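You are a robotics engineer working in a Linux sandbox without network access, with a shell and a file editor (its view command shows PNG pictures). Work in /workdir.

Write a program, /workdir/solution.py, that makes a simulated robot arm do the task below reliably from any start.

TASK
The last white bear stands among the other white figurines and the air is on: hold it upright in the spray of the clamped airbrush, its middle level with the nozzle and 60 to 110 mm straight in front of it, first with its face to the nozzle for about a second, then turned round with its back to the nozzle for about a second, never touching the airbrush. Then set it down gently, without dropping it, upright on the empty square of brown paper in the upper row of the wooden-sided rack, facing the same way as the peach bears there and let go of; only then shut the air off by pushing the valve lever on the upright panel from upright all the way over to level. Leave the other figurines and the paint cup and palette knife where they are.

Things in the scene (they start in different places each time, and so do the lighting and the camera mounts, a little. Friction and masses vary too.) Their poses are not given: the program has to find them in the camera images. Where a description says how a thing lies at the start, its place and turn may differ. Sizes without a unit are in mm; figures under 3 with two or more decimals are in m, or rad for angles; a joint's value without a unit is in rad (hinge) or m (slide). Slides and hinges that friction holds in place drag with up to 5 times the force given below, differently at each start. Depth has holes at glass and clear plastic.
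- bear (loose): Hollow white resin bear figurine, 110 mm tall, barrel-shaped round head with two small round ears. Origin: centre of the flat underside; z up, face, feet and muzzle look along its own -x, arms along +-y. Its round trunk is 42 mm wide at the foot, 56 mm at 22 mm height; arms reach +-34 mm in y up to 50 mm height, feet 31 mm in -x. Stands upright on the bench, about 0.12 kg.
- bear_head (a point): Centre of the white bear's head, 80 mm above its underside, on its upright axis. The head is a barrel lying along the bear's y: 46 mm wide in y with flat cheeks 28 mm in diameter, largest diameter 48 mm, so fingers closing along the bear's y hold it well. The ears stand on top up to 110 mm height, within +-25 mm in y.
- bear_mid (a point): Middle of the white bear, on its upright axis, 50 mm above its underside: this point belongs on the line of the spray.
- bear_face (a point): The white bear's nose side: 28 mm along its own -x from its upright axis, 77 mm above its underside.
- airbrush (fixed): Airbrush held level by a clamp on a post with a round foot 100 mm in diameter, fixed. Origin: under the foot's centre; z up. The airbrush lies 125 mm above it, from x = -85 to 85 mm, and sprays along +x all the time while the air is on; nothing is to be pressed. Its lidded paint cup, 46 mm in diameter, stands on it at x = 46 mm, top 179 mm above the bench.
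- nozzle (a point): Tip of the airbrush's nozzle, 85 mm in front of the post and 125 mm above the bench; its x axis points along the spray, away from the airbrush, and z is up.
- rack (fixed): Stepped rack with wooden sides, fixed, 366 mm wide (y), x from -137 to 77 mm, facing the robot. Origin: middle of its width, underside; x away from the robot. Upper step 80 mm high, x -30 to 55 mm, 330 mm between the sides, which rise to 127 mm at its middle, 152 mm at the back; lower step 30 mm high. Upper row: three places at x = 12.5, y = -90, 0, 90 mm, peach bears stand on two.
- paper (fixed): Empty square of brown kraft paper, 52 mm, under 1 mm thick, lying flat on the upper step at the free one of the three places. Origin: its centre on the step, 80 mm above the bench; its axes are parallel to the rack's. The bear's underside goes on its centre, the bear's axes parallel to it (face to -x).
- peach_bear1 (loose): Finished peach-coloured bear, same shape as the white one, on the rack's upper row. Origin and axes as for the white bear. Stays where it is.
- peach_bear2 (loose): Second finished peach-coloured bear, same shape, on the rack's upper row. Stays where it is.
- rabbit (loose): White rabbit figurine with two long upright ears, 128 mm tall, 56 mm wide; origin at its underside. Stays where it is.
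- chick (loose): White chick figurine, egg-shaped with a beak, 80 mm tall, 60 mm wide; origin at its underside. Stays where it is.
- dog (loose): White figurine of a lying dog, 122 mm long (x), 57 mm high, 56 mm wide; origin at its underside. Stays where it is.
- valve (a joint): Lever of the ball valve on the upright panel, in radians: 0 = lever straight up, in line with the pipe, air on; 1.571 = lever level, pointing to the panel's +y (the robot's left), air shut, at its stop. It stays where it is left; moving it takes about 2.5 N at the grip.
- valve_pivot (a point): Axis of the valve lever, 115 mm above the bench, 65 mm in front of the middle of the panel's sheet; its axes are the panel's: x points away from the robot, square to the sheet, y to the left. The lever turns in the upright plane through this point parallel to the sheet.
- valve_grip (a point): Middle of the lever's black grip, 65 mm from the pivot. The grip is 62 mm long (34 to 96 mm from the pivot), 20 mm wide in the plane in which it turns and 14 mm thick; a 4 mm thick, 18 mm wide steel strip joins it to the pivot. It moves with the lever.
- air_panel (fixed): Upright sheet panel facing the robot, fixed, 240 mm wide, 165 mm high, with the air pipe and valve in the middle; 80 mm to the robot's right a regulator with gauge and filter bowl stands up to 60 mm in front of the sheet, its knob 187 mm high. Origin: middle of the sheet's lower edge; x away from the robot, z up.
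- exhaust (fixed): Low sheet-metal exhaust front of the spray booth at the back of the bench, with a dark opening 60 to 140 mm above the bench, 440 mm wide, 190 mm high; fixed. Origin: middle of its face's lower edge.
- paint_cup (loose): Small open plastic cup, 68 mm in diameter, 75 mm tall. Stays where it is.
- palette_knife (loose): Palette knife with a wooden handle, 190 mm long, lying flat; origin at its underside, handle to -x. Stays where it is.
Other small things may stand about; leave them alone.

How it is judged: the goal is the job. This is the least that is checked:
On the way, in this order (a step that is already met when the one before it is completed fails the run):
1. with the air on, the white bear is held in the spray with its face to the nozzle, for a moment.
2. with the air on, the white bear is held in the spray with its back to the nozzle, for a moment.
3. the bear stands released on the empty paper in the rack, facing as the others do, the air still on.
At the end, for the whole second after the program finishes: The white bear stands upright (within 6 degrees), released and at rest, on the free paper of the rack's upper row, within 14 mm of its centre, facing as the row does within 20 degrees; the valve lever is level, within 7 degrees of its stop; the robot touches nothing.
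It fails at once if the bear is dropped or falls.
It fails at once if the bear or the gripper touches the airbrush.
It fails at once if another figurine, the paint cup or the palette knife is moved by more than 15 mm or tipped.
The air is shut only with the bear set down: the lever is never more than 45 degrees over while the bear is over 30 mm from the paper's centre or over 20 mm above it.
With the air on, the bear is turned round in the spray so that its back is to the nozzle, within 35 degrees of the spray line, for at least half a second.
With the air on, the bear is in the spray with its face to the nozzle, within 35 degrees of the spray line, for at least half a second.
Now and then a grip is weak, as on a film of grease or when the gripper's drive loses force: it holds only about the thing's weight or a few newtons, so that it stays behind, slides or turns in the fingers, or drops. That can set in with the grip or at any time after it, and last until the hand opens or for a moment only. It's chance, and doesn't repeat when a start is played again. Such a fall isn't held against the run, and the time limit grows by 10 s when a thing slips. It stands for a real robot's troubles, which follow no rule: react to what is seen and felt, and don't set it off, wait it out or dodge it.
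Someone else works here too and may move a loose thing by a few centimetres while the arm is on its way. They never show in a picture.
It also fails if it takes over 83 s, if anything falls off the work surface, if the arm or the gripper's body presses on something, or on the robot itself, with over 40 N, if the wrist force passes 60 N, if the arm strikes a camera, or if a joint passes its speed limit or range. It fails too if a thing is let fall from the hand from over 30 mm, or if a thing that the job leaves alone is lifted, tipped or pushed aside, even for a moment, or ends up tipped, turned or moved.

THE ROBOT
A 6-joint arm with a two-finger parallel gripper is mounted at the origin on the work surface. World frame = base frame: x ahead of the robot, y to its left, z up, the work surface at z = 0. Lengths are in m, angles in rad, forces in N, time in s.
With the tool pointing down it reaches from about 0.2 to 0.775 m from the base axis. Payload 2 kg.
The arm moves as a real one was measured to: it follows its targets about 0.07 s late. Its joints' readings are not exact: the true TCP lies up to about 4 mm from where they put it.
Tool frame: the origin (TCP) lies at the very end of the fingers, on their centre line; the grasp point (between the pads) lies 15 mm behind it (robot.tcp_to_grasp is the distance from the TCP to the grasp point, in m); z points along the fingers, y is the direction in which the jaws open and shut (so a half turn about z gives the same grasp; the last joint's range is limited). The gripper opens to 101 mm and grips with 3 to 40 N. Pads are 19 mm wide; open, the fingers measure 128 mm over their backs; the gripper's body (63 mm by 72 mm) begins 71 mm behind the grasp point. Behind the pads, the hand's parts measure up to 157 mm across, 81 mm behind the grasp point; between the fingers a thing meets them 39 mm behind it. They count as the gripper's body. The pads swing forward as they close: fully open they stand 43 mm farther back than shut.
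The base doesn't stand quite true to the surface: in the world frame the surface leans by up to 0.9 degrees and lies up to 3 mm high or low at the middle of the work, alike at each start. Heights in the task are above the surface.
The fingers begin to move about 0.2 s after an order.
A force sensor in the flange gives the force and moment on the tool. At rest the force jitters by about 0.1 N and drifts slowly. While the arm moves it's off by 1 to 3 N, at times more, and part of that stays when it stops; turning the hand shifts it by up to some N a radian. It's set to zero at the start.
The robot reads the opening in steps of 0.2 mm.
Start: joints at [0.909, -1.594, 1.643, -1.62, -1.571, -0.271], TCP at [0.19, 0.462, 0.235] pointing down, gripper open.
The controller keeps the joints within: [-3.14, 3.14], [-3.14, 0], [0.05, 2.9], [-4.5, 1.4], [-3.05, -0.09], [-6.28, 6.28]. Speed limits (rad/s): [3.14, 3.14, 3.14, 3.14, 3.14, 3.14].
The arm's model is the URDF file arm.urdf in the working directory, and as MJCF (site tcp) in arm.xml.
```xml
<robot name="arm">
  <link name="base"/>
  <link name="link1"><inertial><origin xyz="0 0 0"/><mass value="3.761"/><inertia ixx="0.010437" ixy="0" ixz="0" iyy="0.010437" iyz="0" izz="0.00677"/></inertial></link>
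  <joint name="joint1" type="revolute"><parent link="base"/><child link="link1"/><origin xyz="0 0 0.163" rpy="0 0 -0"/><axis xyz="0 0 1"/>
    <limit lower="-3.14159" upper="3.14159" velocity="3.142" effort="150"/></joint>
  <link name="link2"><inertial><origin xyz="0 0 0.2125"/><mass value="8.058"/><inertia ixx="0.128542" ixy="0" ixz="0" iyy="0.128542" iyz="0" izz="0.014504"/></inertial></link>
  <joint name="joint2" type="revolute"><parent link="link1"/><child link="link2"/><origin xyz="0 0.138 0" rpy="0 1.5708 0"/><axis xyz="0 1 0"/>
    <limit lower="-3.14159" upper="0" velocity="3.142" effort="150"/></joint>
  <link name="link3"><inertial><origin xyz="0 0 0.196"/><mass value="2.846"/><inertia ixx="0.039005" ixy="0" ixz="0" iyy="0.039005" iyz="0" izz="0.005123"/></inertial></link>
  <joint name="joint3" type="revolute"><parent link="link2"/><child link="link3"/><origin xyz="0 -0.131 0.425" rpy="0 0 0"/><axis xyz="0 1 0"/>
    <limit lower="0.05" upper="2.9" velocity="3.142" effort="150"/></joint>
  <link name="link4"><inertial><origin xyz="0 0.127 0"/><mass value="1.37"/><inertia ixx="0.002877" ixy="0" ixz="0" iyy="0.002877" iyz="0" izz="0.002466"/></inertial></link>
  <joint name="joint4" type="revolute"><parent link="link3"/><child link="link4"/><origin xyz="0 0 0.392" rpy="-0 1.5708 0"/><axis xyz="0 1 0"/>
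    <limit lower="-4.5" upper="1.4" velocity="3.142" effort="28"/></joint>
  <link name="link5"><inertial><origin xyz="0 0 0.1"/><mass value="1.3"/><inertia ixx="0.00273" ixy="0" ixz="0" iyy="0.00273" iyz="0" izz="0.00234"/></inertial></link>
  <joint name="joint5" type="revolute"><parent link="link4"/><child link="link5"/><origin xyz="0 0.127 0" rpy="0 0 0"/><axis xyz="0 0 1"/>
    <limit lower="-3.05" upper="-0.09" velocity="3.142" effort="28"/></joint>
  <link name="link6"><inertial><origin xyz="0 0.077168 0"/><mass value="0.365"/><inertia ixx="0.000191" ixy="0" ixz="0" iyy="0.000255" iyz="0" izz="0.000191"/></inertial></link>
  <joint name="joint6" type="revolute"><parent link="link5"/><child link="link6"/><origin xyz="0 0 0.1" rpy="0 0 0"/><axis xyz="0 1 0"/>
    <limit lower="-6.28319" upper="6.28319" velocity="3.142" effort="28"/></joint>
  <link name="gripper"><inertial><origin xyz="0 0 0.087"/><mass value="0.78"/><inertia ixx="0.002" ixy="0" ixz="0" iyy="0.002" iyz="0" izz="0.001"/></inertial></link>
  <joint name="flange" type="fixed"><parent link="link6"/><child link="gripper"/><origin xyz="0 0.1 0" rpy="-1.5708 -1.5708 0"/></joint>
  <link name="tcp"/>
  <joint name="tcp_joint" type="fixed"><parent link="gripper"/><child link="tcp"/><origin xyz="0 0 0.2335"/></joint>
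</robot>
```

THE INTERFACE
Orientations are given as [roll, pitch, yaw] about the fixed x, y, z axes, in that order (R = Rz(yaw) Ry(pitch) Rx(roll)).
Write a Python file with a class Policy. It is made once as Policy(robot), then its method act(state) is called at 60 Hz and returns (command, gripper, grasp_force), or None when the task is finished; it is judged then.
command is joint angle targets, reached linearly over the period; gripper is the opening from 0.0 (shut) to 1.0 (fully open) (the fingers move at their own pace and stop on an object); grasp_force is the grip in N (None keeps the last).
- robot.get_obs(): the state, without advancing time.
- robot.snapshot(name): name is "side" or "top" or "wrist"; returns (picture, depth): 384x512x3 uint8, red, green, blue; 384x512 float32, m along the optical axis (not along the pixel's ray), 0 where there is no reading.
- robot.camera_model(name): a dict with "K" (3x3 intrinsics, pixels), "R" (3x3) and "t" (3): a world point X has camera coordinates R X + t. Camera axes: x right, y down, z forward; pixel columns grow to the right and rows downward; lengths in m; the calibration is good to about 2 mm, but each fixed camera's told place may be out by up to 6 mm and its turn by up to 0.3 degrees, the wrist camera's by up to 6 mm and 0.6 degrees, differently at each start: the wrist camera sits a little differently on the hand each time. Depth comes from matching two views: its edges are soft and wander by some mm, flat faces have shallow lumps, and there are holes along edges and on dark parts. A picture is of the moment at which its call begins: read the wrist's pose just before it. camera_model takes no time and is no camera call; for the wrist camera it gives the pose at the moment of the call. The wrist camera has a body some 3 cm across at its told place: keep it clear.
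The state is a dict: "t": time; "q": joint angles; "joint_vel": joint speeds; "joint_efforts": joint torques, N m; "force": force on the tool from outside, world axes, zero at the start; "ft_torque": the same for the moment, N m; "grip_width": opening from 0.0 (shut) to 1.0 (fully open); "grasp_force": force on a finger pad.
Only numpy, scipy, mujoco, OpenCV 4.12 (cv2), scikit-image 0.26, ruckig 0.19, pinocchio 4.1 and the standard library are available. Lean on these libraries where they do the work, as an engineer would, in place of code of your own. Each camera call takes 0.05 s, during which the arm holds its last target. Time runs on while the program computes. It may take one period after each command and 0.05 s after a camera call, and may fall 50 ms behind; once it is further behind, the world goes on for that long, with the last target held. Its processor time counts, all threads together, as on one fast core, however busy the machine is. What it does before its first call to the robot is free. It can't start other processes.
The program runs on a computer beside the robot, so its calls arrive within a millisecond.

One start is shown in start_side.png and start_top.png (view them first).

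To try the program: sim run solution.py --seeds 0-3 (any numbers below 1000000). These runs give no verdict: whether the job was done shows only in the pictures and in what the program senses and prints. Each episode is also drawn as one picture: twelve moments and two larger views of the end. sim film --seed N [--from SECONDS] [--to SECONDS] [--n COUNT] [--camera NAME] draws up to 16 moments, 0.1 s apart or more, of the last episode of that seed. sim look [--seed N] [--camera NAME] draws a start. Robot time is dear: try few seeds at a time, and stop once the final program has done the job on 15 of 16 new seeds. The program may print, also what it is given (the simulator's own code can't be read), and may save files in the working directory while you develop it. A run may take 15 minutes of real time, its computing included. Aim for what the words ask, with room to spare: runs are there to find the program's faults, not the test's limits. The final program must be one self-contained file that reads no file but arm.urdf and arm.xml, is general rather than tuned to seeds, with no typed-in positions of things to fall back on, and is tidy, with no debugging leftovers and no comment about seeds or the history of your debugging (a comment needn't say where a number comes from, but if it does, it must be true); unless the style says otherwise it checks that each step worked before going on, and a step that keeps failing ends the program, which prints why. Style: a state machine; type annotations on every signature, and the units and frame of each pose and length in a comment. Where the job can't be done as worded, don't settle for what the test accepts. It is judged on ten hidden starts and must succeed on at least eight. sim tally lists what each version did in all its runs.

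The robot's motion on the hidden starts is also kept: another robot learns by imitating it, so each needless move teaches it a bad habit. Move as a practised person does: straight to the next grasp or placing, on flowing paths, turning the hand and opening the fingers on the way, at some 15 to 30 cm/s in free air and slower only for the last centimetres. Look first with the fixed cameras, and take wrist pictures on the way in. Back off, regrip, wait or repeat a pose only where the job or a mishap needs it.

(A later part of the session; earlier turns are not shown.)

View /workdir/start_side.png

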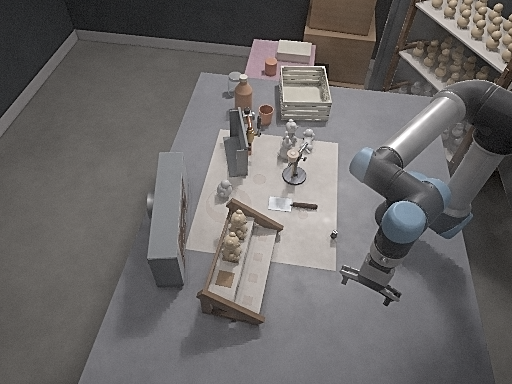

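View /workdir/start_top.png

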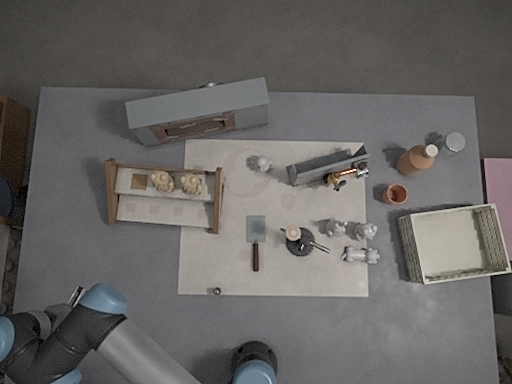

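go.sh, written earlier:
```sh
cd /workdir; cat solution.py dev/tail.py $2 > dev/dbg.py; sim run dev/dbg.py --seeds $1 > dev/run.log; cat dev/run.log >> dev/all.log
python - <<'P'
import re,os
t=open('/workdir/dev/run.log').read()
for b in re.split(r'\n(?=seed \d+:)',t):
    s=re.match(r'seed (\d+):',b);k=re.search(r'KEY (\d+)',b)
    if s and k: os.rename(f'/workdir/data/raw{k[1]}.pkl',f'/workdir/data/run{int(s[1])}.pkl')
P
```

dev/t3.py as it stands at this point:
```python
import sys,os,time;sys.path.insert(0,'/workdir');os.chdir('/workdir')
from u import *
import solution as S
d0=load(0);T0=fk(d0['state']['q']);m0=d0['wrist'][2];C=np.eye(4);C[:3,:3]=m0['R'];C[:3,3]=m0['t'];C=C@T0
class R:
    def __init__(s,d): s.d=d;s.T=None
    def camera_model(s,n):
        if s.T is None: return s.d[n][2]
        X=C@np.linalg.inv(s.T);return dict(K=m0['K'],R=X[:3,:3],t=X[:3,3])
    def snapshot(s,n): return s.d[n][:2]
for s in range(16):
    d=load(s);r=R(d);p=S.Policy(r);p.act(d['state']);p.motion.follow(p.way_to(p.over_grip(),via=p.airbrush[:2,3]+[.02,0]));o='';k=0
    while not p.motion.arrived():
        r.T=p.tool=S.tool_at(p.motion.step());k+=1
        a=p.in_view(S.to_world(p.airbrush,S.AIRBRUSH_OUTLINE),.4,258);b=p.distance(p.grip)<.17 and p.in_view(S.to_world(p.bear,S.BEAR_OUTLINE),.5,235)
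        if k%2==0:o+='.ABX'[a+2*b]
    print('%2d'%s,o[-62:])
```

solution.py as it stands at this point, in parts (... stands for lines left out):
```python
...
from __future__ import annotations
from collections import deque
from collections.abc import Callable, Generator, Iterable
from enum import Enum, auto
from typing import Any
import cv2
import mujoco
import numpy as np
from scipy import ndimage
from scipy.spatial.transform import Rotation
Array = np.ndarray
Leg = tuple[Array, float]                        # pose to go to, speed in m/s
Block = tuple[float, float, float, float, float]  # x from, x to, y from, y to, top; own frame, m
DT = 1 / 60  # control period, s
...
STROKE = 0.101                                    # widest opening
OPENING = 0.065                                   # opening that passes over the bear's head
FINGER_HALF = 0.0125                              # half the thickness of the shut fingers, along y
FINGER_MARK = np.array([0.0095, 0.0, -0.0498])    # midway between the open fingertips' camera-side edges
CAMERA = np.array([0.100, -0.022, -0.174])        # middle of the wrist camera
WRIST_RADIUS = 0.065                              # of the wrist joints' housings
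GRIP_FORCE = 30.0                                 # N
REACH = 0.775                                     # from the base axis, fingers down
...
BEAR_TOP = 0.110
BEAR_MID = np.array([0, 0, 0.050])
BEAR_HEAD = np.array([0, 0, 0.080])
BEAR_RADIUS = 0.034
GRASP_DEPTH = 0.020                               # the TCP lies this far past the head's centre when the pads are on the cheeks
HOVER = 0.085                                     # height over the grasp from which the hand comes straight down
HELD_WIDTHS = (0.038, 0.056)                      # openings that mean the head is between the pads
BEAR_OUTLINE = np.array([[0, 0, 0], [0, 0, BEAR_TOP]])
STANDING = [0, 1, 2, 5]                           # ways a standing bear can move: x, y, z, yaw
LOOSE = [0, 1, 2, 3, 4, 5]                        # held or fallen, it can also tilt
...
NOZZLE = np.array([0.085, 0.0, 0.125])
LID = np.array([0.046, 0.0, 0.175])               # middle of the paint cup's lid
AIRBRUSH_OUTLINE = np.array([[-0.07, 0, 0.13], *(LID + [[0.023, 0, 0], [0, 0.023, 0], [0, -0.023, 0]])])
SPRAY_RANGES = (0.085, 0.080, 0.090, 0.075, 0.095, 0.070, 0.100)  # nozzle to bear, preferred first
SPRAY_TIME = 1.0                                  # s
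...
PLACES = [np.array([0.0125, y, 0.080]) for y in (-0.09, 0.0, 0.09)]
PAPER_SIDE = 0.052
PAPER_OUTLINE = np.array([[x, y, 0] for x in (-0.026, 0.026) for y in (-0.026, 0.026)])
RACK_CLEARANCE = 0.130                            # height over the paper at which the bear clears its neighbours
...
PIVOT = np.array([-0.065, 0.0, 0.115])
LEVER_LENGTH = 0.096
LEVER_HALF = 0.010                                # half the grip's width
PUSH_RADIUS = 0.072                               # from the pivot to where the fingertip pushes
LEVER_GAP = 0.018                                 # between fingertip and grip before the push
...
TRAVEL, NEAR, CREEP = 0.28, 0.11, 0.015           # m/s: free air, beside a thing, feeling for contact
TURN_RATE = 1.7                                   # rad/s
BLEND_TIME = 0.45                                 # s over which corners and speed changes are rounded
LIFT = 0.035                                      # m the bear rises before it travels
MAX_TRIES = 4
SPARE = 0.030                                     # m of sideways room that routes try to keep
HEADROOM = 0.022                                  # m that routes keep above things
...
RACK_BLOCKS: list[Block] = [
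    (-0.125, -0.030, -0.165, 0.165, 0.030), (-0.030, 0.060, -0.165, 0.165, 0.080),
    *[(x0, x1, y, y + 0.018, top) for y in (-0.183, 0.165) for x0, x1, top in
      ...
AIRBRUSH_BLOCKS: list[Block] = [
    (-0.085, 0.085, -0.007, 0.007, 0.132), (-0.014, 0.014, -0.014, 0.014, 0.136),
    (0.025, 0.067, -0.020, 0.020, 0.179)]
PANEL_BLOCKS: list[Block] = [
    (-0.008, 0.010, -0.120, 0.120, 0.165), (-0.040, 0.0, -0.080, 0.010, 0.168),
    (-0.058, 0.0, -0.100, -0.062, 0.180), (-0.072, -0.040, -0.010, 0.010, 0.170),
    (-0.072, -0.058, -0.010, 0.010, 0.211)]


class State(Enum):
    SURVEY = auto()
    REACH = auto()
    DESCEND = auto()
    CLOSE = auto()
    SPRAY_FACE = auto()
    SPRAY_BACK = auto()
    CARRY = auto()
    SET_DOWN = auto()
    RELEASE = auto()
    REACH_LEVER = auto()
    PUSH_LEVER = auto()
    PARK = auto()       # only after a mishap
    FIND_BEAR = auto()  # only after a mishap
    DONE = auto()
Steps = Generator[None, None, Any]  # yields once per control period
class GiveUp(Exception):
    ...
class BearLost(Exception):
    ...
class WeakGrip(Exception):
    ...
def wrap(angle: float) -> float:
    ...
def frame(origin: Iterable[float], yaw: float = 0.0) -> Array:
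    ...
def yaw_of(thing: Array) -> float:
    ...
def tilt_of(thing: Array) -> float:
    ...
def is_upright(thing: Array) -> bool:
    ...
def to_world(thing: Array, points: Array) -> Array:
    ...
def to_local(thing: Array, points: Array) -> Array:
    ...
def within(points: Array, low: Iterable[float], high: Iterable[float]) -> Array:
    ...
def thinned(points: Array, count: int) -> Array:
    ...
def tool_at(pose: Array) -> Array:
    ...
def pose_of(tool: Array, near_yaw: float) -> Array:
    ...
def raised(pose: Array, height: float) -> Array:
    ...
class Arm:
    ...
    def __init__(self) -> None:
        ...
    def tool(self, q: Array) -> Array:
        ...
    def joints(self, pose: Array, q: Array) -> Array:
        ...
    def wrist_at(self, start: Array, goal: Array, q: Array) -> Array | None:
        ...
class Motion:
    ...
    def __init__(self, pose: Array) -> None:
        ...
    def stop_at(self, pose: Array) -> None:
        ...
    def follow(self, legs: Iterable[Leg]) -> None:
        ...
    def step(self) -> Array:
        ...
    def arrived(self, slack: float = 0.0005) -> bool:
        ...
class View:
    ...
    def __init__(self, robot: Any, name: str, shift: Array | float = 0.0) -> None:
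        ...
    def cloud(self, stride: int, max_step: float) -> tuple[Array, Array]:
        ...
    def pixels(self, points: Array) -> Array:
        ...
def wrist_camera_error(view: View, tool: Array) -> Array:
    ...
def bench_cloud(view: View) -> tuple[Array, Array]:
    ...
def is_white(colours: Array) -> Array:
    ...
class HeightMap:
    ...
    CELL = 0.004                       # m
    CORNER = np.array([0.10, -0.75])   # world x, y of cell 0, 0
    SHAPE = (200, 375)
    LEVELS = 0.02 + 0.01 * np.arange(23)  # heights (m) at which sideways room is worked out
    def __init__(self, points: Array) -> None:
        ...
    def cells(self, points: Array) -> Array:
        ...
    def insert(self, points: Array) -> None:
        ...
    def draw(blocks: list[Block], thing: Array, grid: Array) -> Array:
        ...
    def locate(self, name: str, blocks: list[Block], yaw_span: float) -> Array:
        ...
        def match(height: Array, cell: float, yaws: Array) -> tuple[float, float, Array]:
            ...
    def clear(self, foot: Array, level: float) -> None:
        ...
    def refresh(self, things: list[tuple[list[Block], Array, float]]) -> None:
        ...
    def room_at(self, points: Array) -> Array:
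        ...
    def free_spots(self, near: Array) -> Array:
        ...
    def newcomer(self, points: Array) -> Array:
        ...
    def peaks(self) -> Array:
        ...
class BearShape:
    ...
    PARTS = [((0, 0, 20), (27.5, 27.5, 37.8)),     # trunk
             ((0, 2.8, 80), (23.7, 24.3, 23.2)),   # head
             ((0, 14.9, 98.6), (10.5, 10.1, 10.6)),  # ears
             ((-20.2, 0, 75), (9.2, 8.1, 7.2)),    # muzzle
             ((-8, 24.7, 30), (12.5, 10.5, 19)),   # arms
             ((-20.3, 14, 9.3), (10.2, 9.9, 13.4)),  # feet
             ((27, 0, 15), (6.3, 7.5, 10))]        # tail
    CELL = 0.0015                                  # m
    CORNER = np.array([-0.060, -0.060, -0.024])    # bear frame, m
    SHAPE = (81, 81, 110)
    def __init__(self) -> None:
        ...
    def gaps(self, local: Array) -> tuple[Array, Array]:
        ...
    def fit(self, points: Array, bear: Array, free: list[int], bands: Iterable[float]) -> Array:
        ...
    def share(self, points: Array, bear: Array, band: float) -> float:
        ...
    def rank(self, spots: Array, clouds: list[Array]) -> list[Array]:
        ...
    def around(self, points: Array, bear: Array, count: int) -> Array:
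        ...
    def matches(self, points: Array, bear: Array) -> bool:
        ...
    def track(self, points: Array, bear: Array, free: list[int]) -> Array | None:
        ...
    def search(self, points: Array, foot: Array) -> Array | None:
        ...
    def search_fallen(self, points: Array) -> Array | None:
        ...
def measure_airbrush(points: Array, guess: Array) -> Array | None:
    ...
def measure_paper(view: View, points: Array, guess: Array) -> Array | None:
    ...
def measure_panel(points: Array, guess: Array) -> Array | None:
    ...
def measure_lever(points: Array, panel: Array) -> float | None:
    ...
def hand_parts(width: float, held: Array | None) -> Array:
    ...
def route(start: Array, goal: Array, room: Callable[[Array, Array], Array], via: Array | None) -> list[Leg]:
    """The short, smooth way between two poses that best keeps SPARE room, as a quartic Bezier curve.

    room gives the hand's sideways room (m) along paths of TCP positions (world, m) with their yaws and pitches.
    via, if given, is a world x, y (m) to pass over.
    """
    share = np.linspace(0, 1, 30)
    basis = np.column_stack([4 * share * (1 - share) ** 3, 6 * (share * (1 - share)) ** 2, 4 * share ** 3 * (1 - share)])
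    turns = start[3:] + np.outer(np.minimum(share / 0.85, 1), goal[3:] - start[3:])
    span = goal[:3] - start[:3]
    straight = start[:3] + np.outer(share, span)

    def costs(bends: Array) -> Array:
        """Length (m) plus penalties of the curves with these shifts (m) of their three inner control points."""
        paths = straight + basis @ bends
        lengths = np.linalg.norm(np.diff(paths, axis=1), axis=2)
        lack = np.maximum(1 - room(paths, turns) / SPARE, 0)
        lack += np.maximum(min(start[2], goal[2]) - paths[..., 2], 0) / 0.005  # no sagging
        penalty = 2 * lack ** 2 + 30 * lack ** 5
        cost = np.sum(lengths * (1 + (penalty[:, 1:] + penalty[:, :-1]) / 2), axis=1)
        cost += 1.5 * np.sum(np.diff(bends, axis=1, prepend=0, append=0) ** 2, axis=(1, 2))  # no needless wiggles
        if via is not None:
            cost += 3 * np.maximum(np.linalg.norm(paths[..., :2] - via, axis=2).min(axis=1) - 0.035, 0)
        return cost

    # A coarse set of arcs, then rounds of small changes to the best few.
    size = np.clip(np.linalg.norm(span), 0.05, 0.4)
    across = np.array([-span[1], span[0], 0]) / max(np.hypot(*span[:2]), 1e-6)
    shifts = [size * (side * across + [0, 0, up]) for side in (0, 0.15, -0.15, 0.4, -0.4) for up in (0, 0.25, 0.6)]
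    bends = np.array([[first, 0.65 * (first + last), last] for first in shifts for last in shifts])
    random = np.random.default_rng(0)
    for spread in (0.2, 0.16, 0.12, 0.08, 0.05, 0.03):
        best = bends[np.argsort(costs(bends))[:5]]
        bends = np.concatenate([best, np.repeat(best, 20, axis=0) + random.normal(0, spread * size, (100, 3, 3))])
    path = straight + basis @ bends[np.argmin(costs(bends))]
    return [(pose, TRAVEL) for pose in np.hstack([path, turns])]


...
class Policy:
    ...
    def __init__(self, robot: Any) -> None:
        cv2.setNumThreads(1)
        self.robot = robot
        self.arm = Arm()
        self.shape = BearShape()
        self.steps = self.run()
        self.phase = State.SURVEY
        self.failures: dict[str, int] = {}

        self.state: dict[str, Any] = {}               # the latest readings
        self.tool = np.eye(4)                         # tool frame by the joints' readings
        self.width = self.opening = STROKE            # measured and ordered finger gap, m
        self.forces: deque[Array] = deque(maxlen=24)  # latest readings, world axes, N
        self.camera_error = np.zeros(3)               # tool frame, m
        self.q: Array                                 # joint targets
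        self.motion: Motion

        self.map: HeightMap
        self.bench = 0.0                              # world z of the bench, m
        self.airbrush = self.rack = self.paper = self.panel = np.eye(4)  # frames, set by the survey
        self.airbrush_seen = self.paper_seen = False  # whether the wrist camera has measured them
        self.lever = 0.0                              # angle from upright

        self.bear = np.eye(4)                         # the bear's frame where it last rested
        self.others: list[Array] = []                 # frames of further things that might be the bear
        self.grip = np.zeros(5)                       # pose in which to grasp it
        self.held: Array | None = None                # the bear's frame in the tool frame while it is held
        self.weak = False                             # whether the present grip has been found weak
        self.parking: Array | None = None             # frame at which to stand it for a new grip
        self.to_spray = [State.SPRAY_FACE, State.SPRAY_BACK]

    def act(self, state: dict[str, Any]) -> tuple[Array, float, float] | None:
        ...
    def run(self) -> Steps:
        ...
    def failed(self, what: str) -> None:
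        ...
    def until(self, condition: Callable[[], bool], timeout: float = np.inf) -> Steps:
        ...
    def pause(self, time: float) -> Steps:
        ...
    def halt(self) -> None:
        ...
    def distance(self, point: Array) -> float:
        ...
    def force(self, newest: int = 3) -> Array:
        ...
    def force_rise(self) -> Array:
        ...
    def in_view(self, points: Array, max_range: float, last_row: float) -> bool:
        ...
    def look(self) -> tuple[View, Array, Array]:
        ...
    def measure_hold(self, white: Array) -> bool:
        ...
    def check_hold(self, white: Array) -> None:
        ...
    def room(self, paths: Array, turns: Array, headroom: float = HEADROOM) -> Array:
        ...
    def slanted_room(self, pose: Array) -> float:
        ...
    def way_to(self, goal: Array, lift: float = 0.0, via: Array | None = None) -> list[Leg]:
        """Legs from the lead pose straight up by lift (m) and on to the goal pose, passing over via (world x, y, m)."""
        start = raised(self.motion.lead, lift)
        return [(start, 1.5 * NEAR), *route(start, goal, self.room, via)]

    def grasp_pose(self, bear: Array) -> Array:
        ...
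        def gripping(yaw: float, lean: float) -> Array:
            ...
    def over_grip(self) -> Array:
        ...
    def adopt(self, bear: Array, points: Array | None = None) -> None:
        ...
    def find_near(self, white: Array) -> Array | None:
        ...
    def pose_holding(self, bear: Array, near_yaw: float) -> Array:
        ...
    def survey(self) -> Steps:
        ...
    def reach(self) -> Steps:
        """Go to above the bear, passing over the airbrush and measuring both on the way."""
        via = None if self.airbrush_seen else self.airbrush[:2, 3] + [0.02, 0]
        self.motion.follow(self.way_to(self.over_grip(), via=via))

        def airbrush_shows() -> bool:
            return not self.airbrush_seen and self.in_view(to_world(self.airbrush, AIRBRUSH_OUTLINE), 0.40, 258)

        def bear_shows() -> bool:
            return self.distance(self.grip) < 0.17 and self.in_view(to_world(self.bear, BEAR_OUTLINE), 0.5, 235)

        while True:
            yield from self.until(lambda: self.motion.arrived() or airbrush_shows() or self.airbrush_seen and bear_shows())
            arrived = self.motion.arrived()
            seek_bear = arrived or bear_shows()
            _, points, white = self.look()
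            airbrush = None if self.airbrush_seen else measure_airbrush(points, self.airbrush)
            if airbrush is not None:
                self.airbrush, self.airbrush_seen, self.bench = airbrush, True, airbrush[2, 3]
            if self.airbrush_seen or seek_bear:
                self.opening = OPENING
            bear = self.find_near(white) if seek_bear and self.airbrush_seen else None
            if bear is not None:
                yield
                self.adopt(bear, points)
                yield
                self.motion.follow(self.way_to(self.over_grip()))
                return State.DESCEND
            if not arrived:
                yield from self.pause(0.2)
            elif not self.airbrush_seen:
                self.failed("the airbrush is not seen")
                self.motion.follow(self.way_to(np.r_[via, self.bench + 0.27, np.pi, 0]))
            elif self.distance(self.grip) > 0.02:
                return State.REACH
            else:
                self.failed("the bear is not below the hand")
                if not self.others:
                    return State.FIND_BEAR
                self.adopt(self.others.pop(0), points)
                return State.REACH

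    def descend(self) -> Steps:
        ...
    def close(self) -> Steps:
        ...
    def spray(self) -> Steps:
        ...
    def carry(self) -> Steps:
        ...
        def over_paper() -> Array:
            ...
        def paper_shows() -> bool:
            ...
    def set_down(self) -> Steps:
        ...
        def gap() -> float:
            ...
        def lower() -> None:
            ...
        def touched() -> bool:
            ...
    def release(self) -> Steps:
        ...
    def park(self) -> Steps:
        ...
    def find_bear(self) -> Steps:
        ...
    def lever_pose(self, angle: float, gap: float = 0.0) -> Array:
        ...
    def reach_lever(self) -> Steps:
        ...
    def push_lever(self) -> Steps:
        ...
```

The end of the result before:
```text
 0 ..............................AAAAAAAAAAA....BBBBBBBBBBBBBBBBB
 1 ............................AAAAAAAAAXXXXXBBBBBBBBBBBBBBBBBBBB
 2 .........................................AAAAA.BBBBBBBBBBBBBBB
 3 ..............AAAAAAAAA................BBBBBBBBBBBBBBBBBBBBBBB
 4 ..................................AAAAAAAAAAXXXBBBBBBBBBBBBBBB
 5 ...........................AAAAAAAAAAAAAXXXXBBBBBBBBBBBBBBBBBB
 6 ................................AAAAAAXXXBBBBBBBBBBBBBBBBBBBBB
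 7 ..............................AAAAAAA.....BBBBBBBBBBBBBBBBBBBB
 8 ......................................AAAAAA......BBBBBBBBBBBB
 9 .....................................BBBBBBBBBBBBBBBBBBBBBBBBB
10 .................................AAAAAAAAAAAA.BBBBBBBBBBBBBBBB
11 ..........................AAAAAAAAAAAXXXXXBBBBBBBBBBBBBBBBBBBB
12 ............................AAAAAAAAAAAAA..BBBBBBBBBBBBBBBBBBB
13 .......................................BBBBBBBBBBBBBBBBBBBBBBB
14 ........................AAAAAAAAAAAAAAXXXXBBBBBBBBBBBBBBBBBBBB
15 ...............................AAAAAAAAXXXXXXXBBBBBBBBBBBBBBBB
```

```bash
cd /workdir; python - <<'E'
exec(open('dev/ed.py').read())
rep("cost += 3 * np.maximum(np.linalg.norm(paths[..., :2] - via, axis=2).min(axis=1) - 0.035, 0)","cost += 8 * np.maximum(np.linalg.norm(paths - via, axis=2).min(axis=1) - 0.03, 0)")
rep("via, if given, is a world x, y (m) to pass over.","via, if given, is a world point (m) to pass near.")
rep("passing over via (world x, y, m)","passing near via (world, m)")
rep("self.airbrush[:2, 3] + [0.02, 0]","self.airbrush[:3, 3] + [0.015, 0, 0.245]")
rep("np.r_[via, self.bench + 0.27, np.pi, 0]","np.r_[via + [0.02, 0, 0.03], np.pi, 0]")
rep("            return self.distance(self.grip) < 0.17 and self.in_view(to_world(self.bear, BEAR_OUTLINE), 0.5, 235)",
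"""            away = self.distance(self.grip)  # from close by it also shows between the fingers
            return away < 0.17 and self.in_view(to_world(self.bear, BEAR_OUTLINE), 0.5, 235 if away > 0.1 else 290)""")
done()
E
cd dev; sed -i 's/via=p.airbrush\[:2,3\]+\[.02,0\]/via=p.airbrush[:3,3]+[.015,0,.245]/; s/\.5,235)/.5,235 if p.distance(p.grip)>.1 else 290)/' t3.py; python t3.py
cat > drop.py <<'E'
_Q=Policy
class Policy(_Q):
    """dev only: inject a fault, chosen by the start"""
    def act(s,st):
        r=super().act(st)
        if not hasattr(s,'t0'):
            s.t0=None;s.ent={};k=int(abs(s.robot.camera_model('top')['t'][0])*1e9)%1000000;s.plan=PLANS[k]
        s.ent.setdefault(s.phase.name,st['t'])
        ph,dt,kind=s.plan
        if r is None: return r
        if s.t0 is None and ph in s.ent and st['t']>s.ent[ph]+dt: s.t0=st['t'];print('INJECT',s.plan,st['t'])
        if s.t0 is not None and s.t0>0:
            if kind=='drop':
                if st['t']<s.t0+.1: return r[0],.56,r[2]
            elif s.opening>0: s.t0=-1
            else: return r[0],r[1],3.
        return r
PLANS={3570:('SPRAY_FACE',.75,'drop'),540968:('SPRAY_BACK',.8,'weak'),899794:('CARRY',.3,'drop'),538872:('SPRAY_FACE',0.,'weak')}
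E
cd ..; bash dev/go.sh 9,11,12,13 dev/drop.py; grep -v -e route dev/run.log
```

```text
 0 .............................AAAAAAAAAAAA...BBBBBBBBBBBBBBBBBB
 1 ...............................AAAAAAAAXXXXXBBBBBBBBBBBBBBBBBB
 2 .................................AAAAAAAAAAAAXXXBBBBBBBBBBBBBB
 3 ............AAAAAAAAAAAAA..............BBBBBBBBBBBBBBBBBBBBBBB
 4 .................................AAAAAAAAAAAXXXXXBBBBBBBBBBBBB
 5 ............................AAAAAAAAAAAAAAXXBBBBBBBBBBBBBBBBBB
 6 ...............................AAAAAAAXXXBBBBBBBBBBBBBBBBBBBBB
 7 ............................AAAAAAAAA..BBBBBBBBBBBBBBBBBBBBBBB
 8 ...............................AAAAAAAAAAAAXXBBBBBBBBBBBBBBBBB
 9 ..............................AAAAAAAXXXXXXXXXXBBBBBBBBBBBBBBB
10 .............................AAAAAAAAAAAAAAXXBBBBBBBBBBBBBBBBB
11 ................................AAAAAAAAXXXXXXXBBBBBBBBBBBBBBB
12 ...............................AAAAAAAAAAAA...BBBBBBBBBBBBBBBB
13 .....................................AAAAAAXXXXXBBBBBBBBBBBBBB
14 ........................AAAAAAAAAAAAAXXXXXBBBBBBBBBBBBBBBBBBBB
15 ..............................AAAAAAAAXXXXXXXXBBBBBBBBBBBBBBBB
seed 9: ran (17.75 s, 0.35 s of it while the program computed)
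  peaks (forces smoothed over 0.04 s; joint_speed as a share of its limit): {'wrist_N': 4.9, 'joint_speed': 0.58}; upsets: ['bear was moved 22 mm at 3.4 s']
  printed:
    0.0 SURVEY w 100.9 f 0.0 held None
    0.27 REACH w 100.9 f 0.0 held None
        measure_airbrush [ 456.2 -137.3    7.9   49.9    0. ] guess [ 464.  -138.     0.    48.6    0. ]
        match True [ 553.4 -185.2    8.1   26.7    0. ] 693 0.96
    3.0 DESCEND w 94.8 f 0.0 held None
        match True [ 535.4 -195.4    8.6   26.7    0. ] 934 0.98
    3.8 s: the bear is no longer where it was.
        match True [ 535.4 -195.6    8.6   26.     0. ] 934 0.98
        match True [ 535.4 -195.8    8.3   26.2    0. ] 929 0.97
    4.87 CLOSE w 65.0 f 0.0 held None
        match True [ 535.7 -196.1    8.2   26.7    0.9] 912 0.98
    5.3 SPRAY_FACE w 45.4 f 31.6 held [ 0.1  0.2 60.2]
    INJECT ('SPRAY_FACE', 0.75, 'drop') 6.0667
    6.3 s: the grip is weak.
    6.28 PARK w 46.7 f 0.0 held [ 0.1  0.2 60.2]
    6.5 s: the bear slipped out of the fingers.
    6.53 FIND_BEAR w 36.6 f 0.0 held None
        match False [716.8 -65.3  96.   77.    0. ] 890 0.34
        match False [745.1 -64.6  95.2 -53.8   0. ] 850 0.31
        match False [698.8 -58.3  95.9  44.6   0. ] 711 0.28
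        match False [698.3 -46.  194.  -85.2 125.4] 655 0.4
        match False [708.3 -47.9 100.2   7.    0. ] 937 0.24
        match False [748.7 -54.   98.  146.4   0. ] 644 0.21
        match False [700.8 -45.9  97.4 173.6   0. ] 869 0.27
        match False [679.  -38.6 185.5 -14.8  98.4] 288 0.65
        match False [439.  -58.4 -48.  -38.1   0. ] 910 0.33
        match False [486.3 -74.8 -41.6  47.3   0. ] 641 0.46
        match True [513.4 -87.7  38.  -23.8  94.2] 670 0.95
    10.18 DESCEND w 65.0 f 0.0 held None
        match False [514.9 -86.8  34.6 -22.1  93.8] 912 0.6
    11.8 s: the bear is no longer where it was.
        match False [514.9 -86.8  34.6 -22.1  93.8] 912 0.6
    11.88 FIND_BEAR w 65.0 f 0.0 held None
        match False [ 466.3 -110.7   51.4   10.5    0. ] 931 0.19
        match False [496.4 -83.8  29.5 -49.1   0. ] 892 0.26
        match False [ 445.9 -131.5   37.1 -142.4    0. ] 970 0.34
        match False [ 450.7  -61.   -51.2 -109.     0. ] 767 0.22
        match False [485.5 -73.  -44.8  41.6   0. ] 586 0.49
        match False [441.1 -72.6 -52.1  13.    0. ] 741 0.28
        match True [514.5 -85.4  35.2 -21.9  93.6] 587 0.94
    12.78 DESCEND w 65.0 f 0.0 held None
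        match False [514.9 -86.   34.6 -21.8  93.8] 922 0.6
    14.1 s: the bear is no longer where it was.
        match False [514.9 -86.   34.6 -21.8  93.8] 922 0.6
    14.19 FIND_BEAR w 65.0 f 0.0 held None
        match False [ 468.8 -112.8   51.7  101.4    0. ] 914 0.2
        match False [492.4 -75.8   5.2 -89.2   0. ] 514 0.62
        match False [ 446.2 -130.5   38.  -135.3    0. ] 502 0.39
        match False [443.2 -54.8 -48.6 -44.3   0. ] 626 0.4
        match False [485.3 -72.5 -44.7  41.4   0. ] 601 0.48
        match False [ 453.4 -137.2  -26.6    4.1    0. ] 718 0.26
        match True [513.5 -86.7  35.6 -23.4  93.8] 580 0.95
    15.09 DESCEND w 65.0 f 0.0 held None
        match False [514.9 -86.5  34.6 -21.9  93.8] 921 0.59
    16.4 s: the bear is no longer where it was.
    Giving up: the bear is no longer where it was, 4 times.
    KEY 003570
seed 11: ran (13.15 s, 0.22 s of it while the program computed)
  peaks (forces smoothed over 0.04 s; joint_speed as a share of its limit): {'wrist_N': 5.12, 'joint_speed': 0.54}
  printed:
    0.0 SURVEY w 100.9 f 0.0 held None
    0.29 REACH w 100.9 f 0.0 held None
        measure_airbrush [ 389.1 -128.3    6.7   52.6    0. ] guess [ 384.  -134.     0.    53.8    0. ]
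        match True [ 468.6 -249.4    6.6  -16.3    0. ] 889 0.96
    2.92 DESCEND w 90.2 f 0.0 held None
        match True [ 470.6 -249.3    8.3  -15.8    0. ] 897 0.98
    4.22 CLOSE w 65.0 f 0.0 held None
        match True [ 471.4 -249.4    8.6  -15.2    0.5] 873 0.97
    4.66 SPRAY_FACE w 45.4 f 31.4 held [ 0.3  0.1 60.2]
        match True [493.5   5.2  81.7  52.7   0.5] 841 0.98
        match True [492.2   7.6  82.   53.2   0.4] 849 0.98
        match True [492.2   7.7  82.   52.9   0.4] 842 0.98
        match True [492.4   7.6  82.   52.7   0.5] 850 0.98
        match True [492.6   7.6  82.   53.    0.6] 851 0.97
    7.06 SPRAY_BACK w 45.4 f 31.0 held [ 0.3  0.1 60.2]
        match True [ 492.1    6.1   82.  -125.7    0.5] 850 0.98
        match True [ 492.1    5.9   82.  -126.9    0.5] 842 0.98
        match True [ 492.     5.9   81.9 -127.2    0.6] 849 0.97
        match True [ 492.1    6.    81.9 -127.4    0.5] 846 0.98
        match True [ 492.3    5.8   82.  -127.7    0.4] 844 0.98
        match True [ 492.4    5.8   82.  -127.2    0.4] 849 0.98
    10.29 CARRY w 45.4 f 31.1 held [ 0.3  0.1 60.2]
    INJECT ('CARRY', 0.3, 'drop') 10.6083
    10.8 s: the grip is weak.
    10.82 PARK w 46.7 f 0.0 held [ 0.3  0.1 60.2]
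    11.1 s: the bear slipped out of the fingers.
    11.07 FIND_BEAR w 36.6 f 0.0 held None
        match False [568.4 147.2  25.8  47.4   0. ] 737 0.21
        match False [393.7  91.2 -47.6  72.6   0. ] 594 0.21
        match False [350.1  95.7 -50.8 148.4   0. ] 903 0.4
        match False [418.6  85.5 -42.4 121.4   0. ] 539 0.3
        match True [427.5  74.8  33.5 163.   93.5] 517 0.9
    Giving up: the fallen bear lies where the hand cannot get at it.
    KEY 899794
seed 12: ran (22.74 s, 0.17 s of it while the program computed)
  peaks (forces smoothed over 0.04 s; joint_speed as a share of its limit): {'wrist_N': 14.32, 'joint_speed': 0.54}
  printed:
    0.0 SURVEY w 100.9 f 0.0 held None
    0.34 REACH w 100.9 f 0.0 held None
        measure_airbrush [ 426.2 -119.2    7.3   47.6    0. ] guess [ 428.  -118.     0.    48.6    0. ]
        match True [ 544.4 -291.5    9.7   -7.9    0. ] 601 0.95
    3.33 DESCEND w 65.0 f 0.0 held None
        match True [ 545.9 -290.9    9.3   -8.8    0. ] 908 0.97
    4.49 CLOSE w 65.0 f 0.0 held None
        match True [ 546.3 -291.8    9.3   -8.2    0.9] 924 0.98
    4.92 SPRAY_FACE w 45.4 f 30.6 held [ 0.2  0.1 60.3]
    INJECT ('SPRAY_FACE', 0.0, 'weak') 4.9917
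    5.0 s: the grip is weak.
    5.01 SET_DOWN w 47.0 f 0.0 held [ 0.2  0.1 60.3]
        match True [ 546.2 -291.8    9.2   -7.9    0.8] 931 0.98
    5.31 RELEASE w 46.3 f 2.8 held None
        match True [ 545.9 -290.8    9.4   -8.3    0. ] 949 0.97
    5.83 CLOSE w 65.0 f 0.0 held None
        match True [ 546.4 -291.8    9.3   -8.6    0.9] 920 0.98
    6.26 SPRAY_FACE w 45.4 f 31.9 held [ 0.3  0.1 60.2]
        match True [542.8   3.5  84.7  47.8   0.8] 902 0.98
        match True [541.8   6.1  82.1  48.    1.1] 892 0.98
        match True [542.    6.   82.1  47.7   1.2] 895 0.98
        match True [541.7   6.1  82.1  47.5   1. ] 906 0.98
        match True [541.6   5.9  82.   48.2   0.9] 894 0.98
    8.86 SPRAY_BACK w 45.4 f 31.6 held [ 0.3  0.1 60.2]
        match True [ 539.5    6.4   82.1 -131.     1. ] 900 0.98
        match True [ 539.6    6.6   82.1 -132.2    1.1] 897 0.98
        match True [ 539.7    6.4   82.1 -132.     1. ] 889 0.98
        match True [ 539.7    6.4   82.  -132.1    0.9] 909 0.98
        match True [ 539.5    6.7   82.  -132.4    1. ] 904 0.98
    11.89 CARRY w 45.4 f 31.7 held [ 0.3  0.1 60.2]
        measure_paper [519.8 350.   83.5  -3.4   0. ] guess [524.5 353.3  80.   -3.4   0. ]
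    13.59 SET_DOWN w 45.4 f 31.6 held [ 0.3  0.1 60.2]
        match True [520.1 349.3 150.5  -3.6   0.8] 896 0.98
        match True [520.1 349.   84.   -3.2   0.9] 911 0.98
    15.09 RELEASE w 45.4 f 32.5 held None
        match True [520.4 349.9  84.2  -3.9   0. ] 883 0.97
    15.89 REACH_LEVER w 65.0 f 0.0 held None
        measure_panel [ 674.4 -285.5    8.3    1.3    0. ] guess [ 680.  -286.     7.3    1.7    0. ]
    18.41 PUSH_LEVER w -0.0 f 0.0 held None
        measure_lever 1.5752314334752922 guess [ 674.4 -285.5    8.3    1.3    0. ]
    Done: the bear is sprayed and racked, and the air is off.
    21.39 DONE w -0.0 f 0.0 held None
    KEY 538872
seed 13: ran (15.12 s, 0.18 s of it while the program computed)
  peaks (forces smoothed over 0.04 s; joint_speed as a share of its limit): {'wrist_N': 8.2, 'joint_speed': 0.55}; upsets: ['bear was moved 32 mm at 2.9 s']
  printed:
    0.0 SURVEY w 100.9 f 0.0 held None
    0.35 REACH w 100.9 f 0.0 held None
        measure_airbrush [ 400.5 -114.5    7.1   55.4    0. ] guess [ 412.  -114.     0.    57.2    0. ]
        match True [ 508.2 -160.4    7.3   -2.7    0. ] 692 0.95
    2.88 DESCEND w 86.9 f 0.0 held None
        match False [ 497.9 -167.9    7.1  -28.7    0. ] 778 0.37
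    3.6 s: the bear is no longer where it was.
        match True [ 492.9 -187.5    8.4   -2.9    0. ] 932 0.98
        match True [ 493.3 -187.7    8.3   -2.9    0. ] 937 0.98
    4.8 CLOSE w 65.0 f 0.0 held None
        match True [ 493.7 -187.7    8.1   -3.     0.4] 900 0.97
    5.23 SPRAY_FACE w 45.4 f 31.6 held [ 0.3  0.2 60.3]
        match True [499.   23.6  81.9  54.7   0.3] 888 0.98
        match True [497.2  26.4  82.   54.9   0.1] 887 0.97
        match True [497.3  26.   81.9  54.9   0.3] 891 0.98
        match True [497.2  25.9  81.9  55.4   0.4] 884 0.98
        match True [497.4  26.   82.   55.    0.3] 889 0.98
    7.5 SPRAY_BACK w 45.4 f 31.2 held [ 0.3  0.2 60.3]
    INJECT ('SPRAY_BACK', 0.8, 'weak') 8.3167
    8.3 s: the grip is weak.
    8.33 PARK w 47.0 f 0.0 held [ 0.3  0.2 60.3]
    8.48 SET_DOWN w 46.1 f 5.5 held [ 0.3  0.2 60.3]
        match True [497.7  26.1  75.3 -15.6   0.3] 893 0.97
        match True [497.1  28.7  49.1 -20.5   0.2] 902 0.98
        match True [496.8  29.9  30.9 -21.1   0.2] 894 0.98
        match True [496.3  30.2   8.8 -21.    0.4] 914 0.98
    9.53 RELEASE w 46.1 f 4.4 held None
        match False [499.9  30.9   7.4 -21.3   0. ] 976 0.76
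    9.98 FIND_BEAR w 65.0 f 0.0 held None
        match False [499.4  31.9   7.8 -19.3   0. ] 721 0.71
        match False [438.6 -57.3  32.4  -1.    0. ] 167 0.68
        match False [499.3  31.9   7.8 -18.6   0. ] 721 0.71
        match False [515.3  57.   79.3 -96.2  98.2] 550 0.54
        match False [499.6  32.    8.5 -22.    0. ] 625 0.71
        match False [499.6  32.    8.5 -22.    0. ] 625 0.71
        match False [525.1  35.9  96.1 -12.3 113.5] 521 0.59
        match False [ 516.8   31.4    1.8 -147.6    0. ] 93 0.73
        match False [ 831.3 -117.5   96.9 -140.8    0. ] 862 0.34
        match False [ 846.4 -106.3   96.6  139.9    0. ] 709 0.21
        match False [ 771.2  -94.7   79.6 -129.7   64.3] 291 0.48
        match False [495.9  30.4   7.4 -17.    0. ] 572 0.67
        match False [495.9  30.4   7.4 -17.    0. ] 572 0.67
        match False [521.4  51.4  84.6 -74.6 107.6] 474 0.56
    Giving up: the bear is nowhere to be seen.
    KEY 540968
seed 9 drawn, picture: /workdir/pics/film_40_9.png
seed 11 drawn, picture: /workdir/pics/film_40_11.png
seed 12 drawn, picture: /workdir/pics/film_40_12.png
seed 13 drawn, picture: /workdir/pics/film_40_13.png
4 run
```

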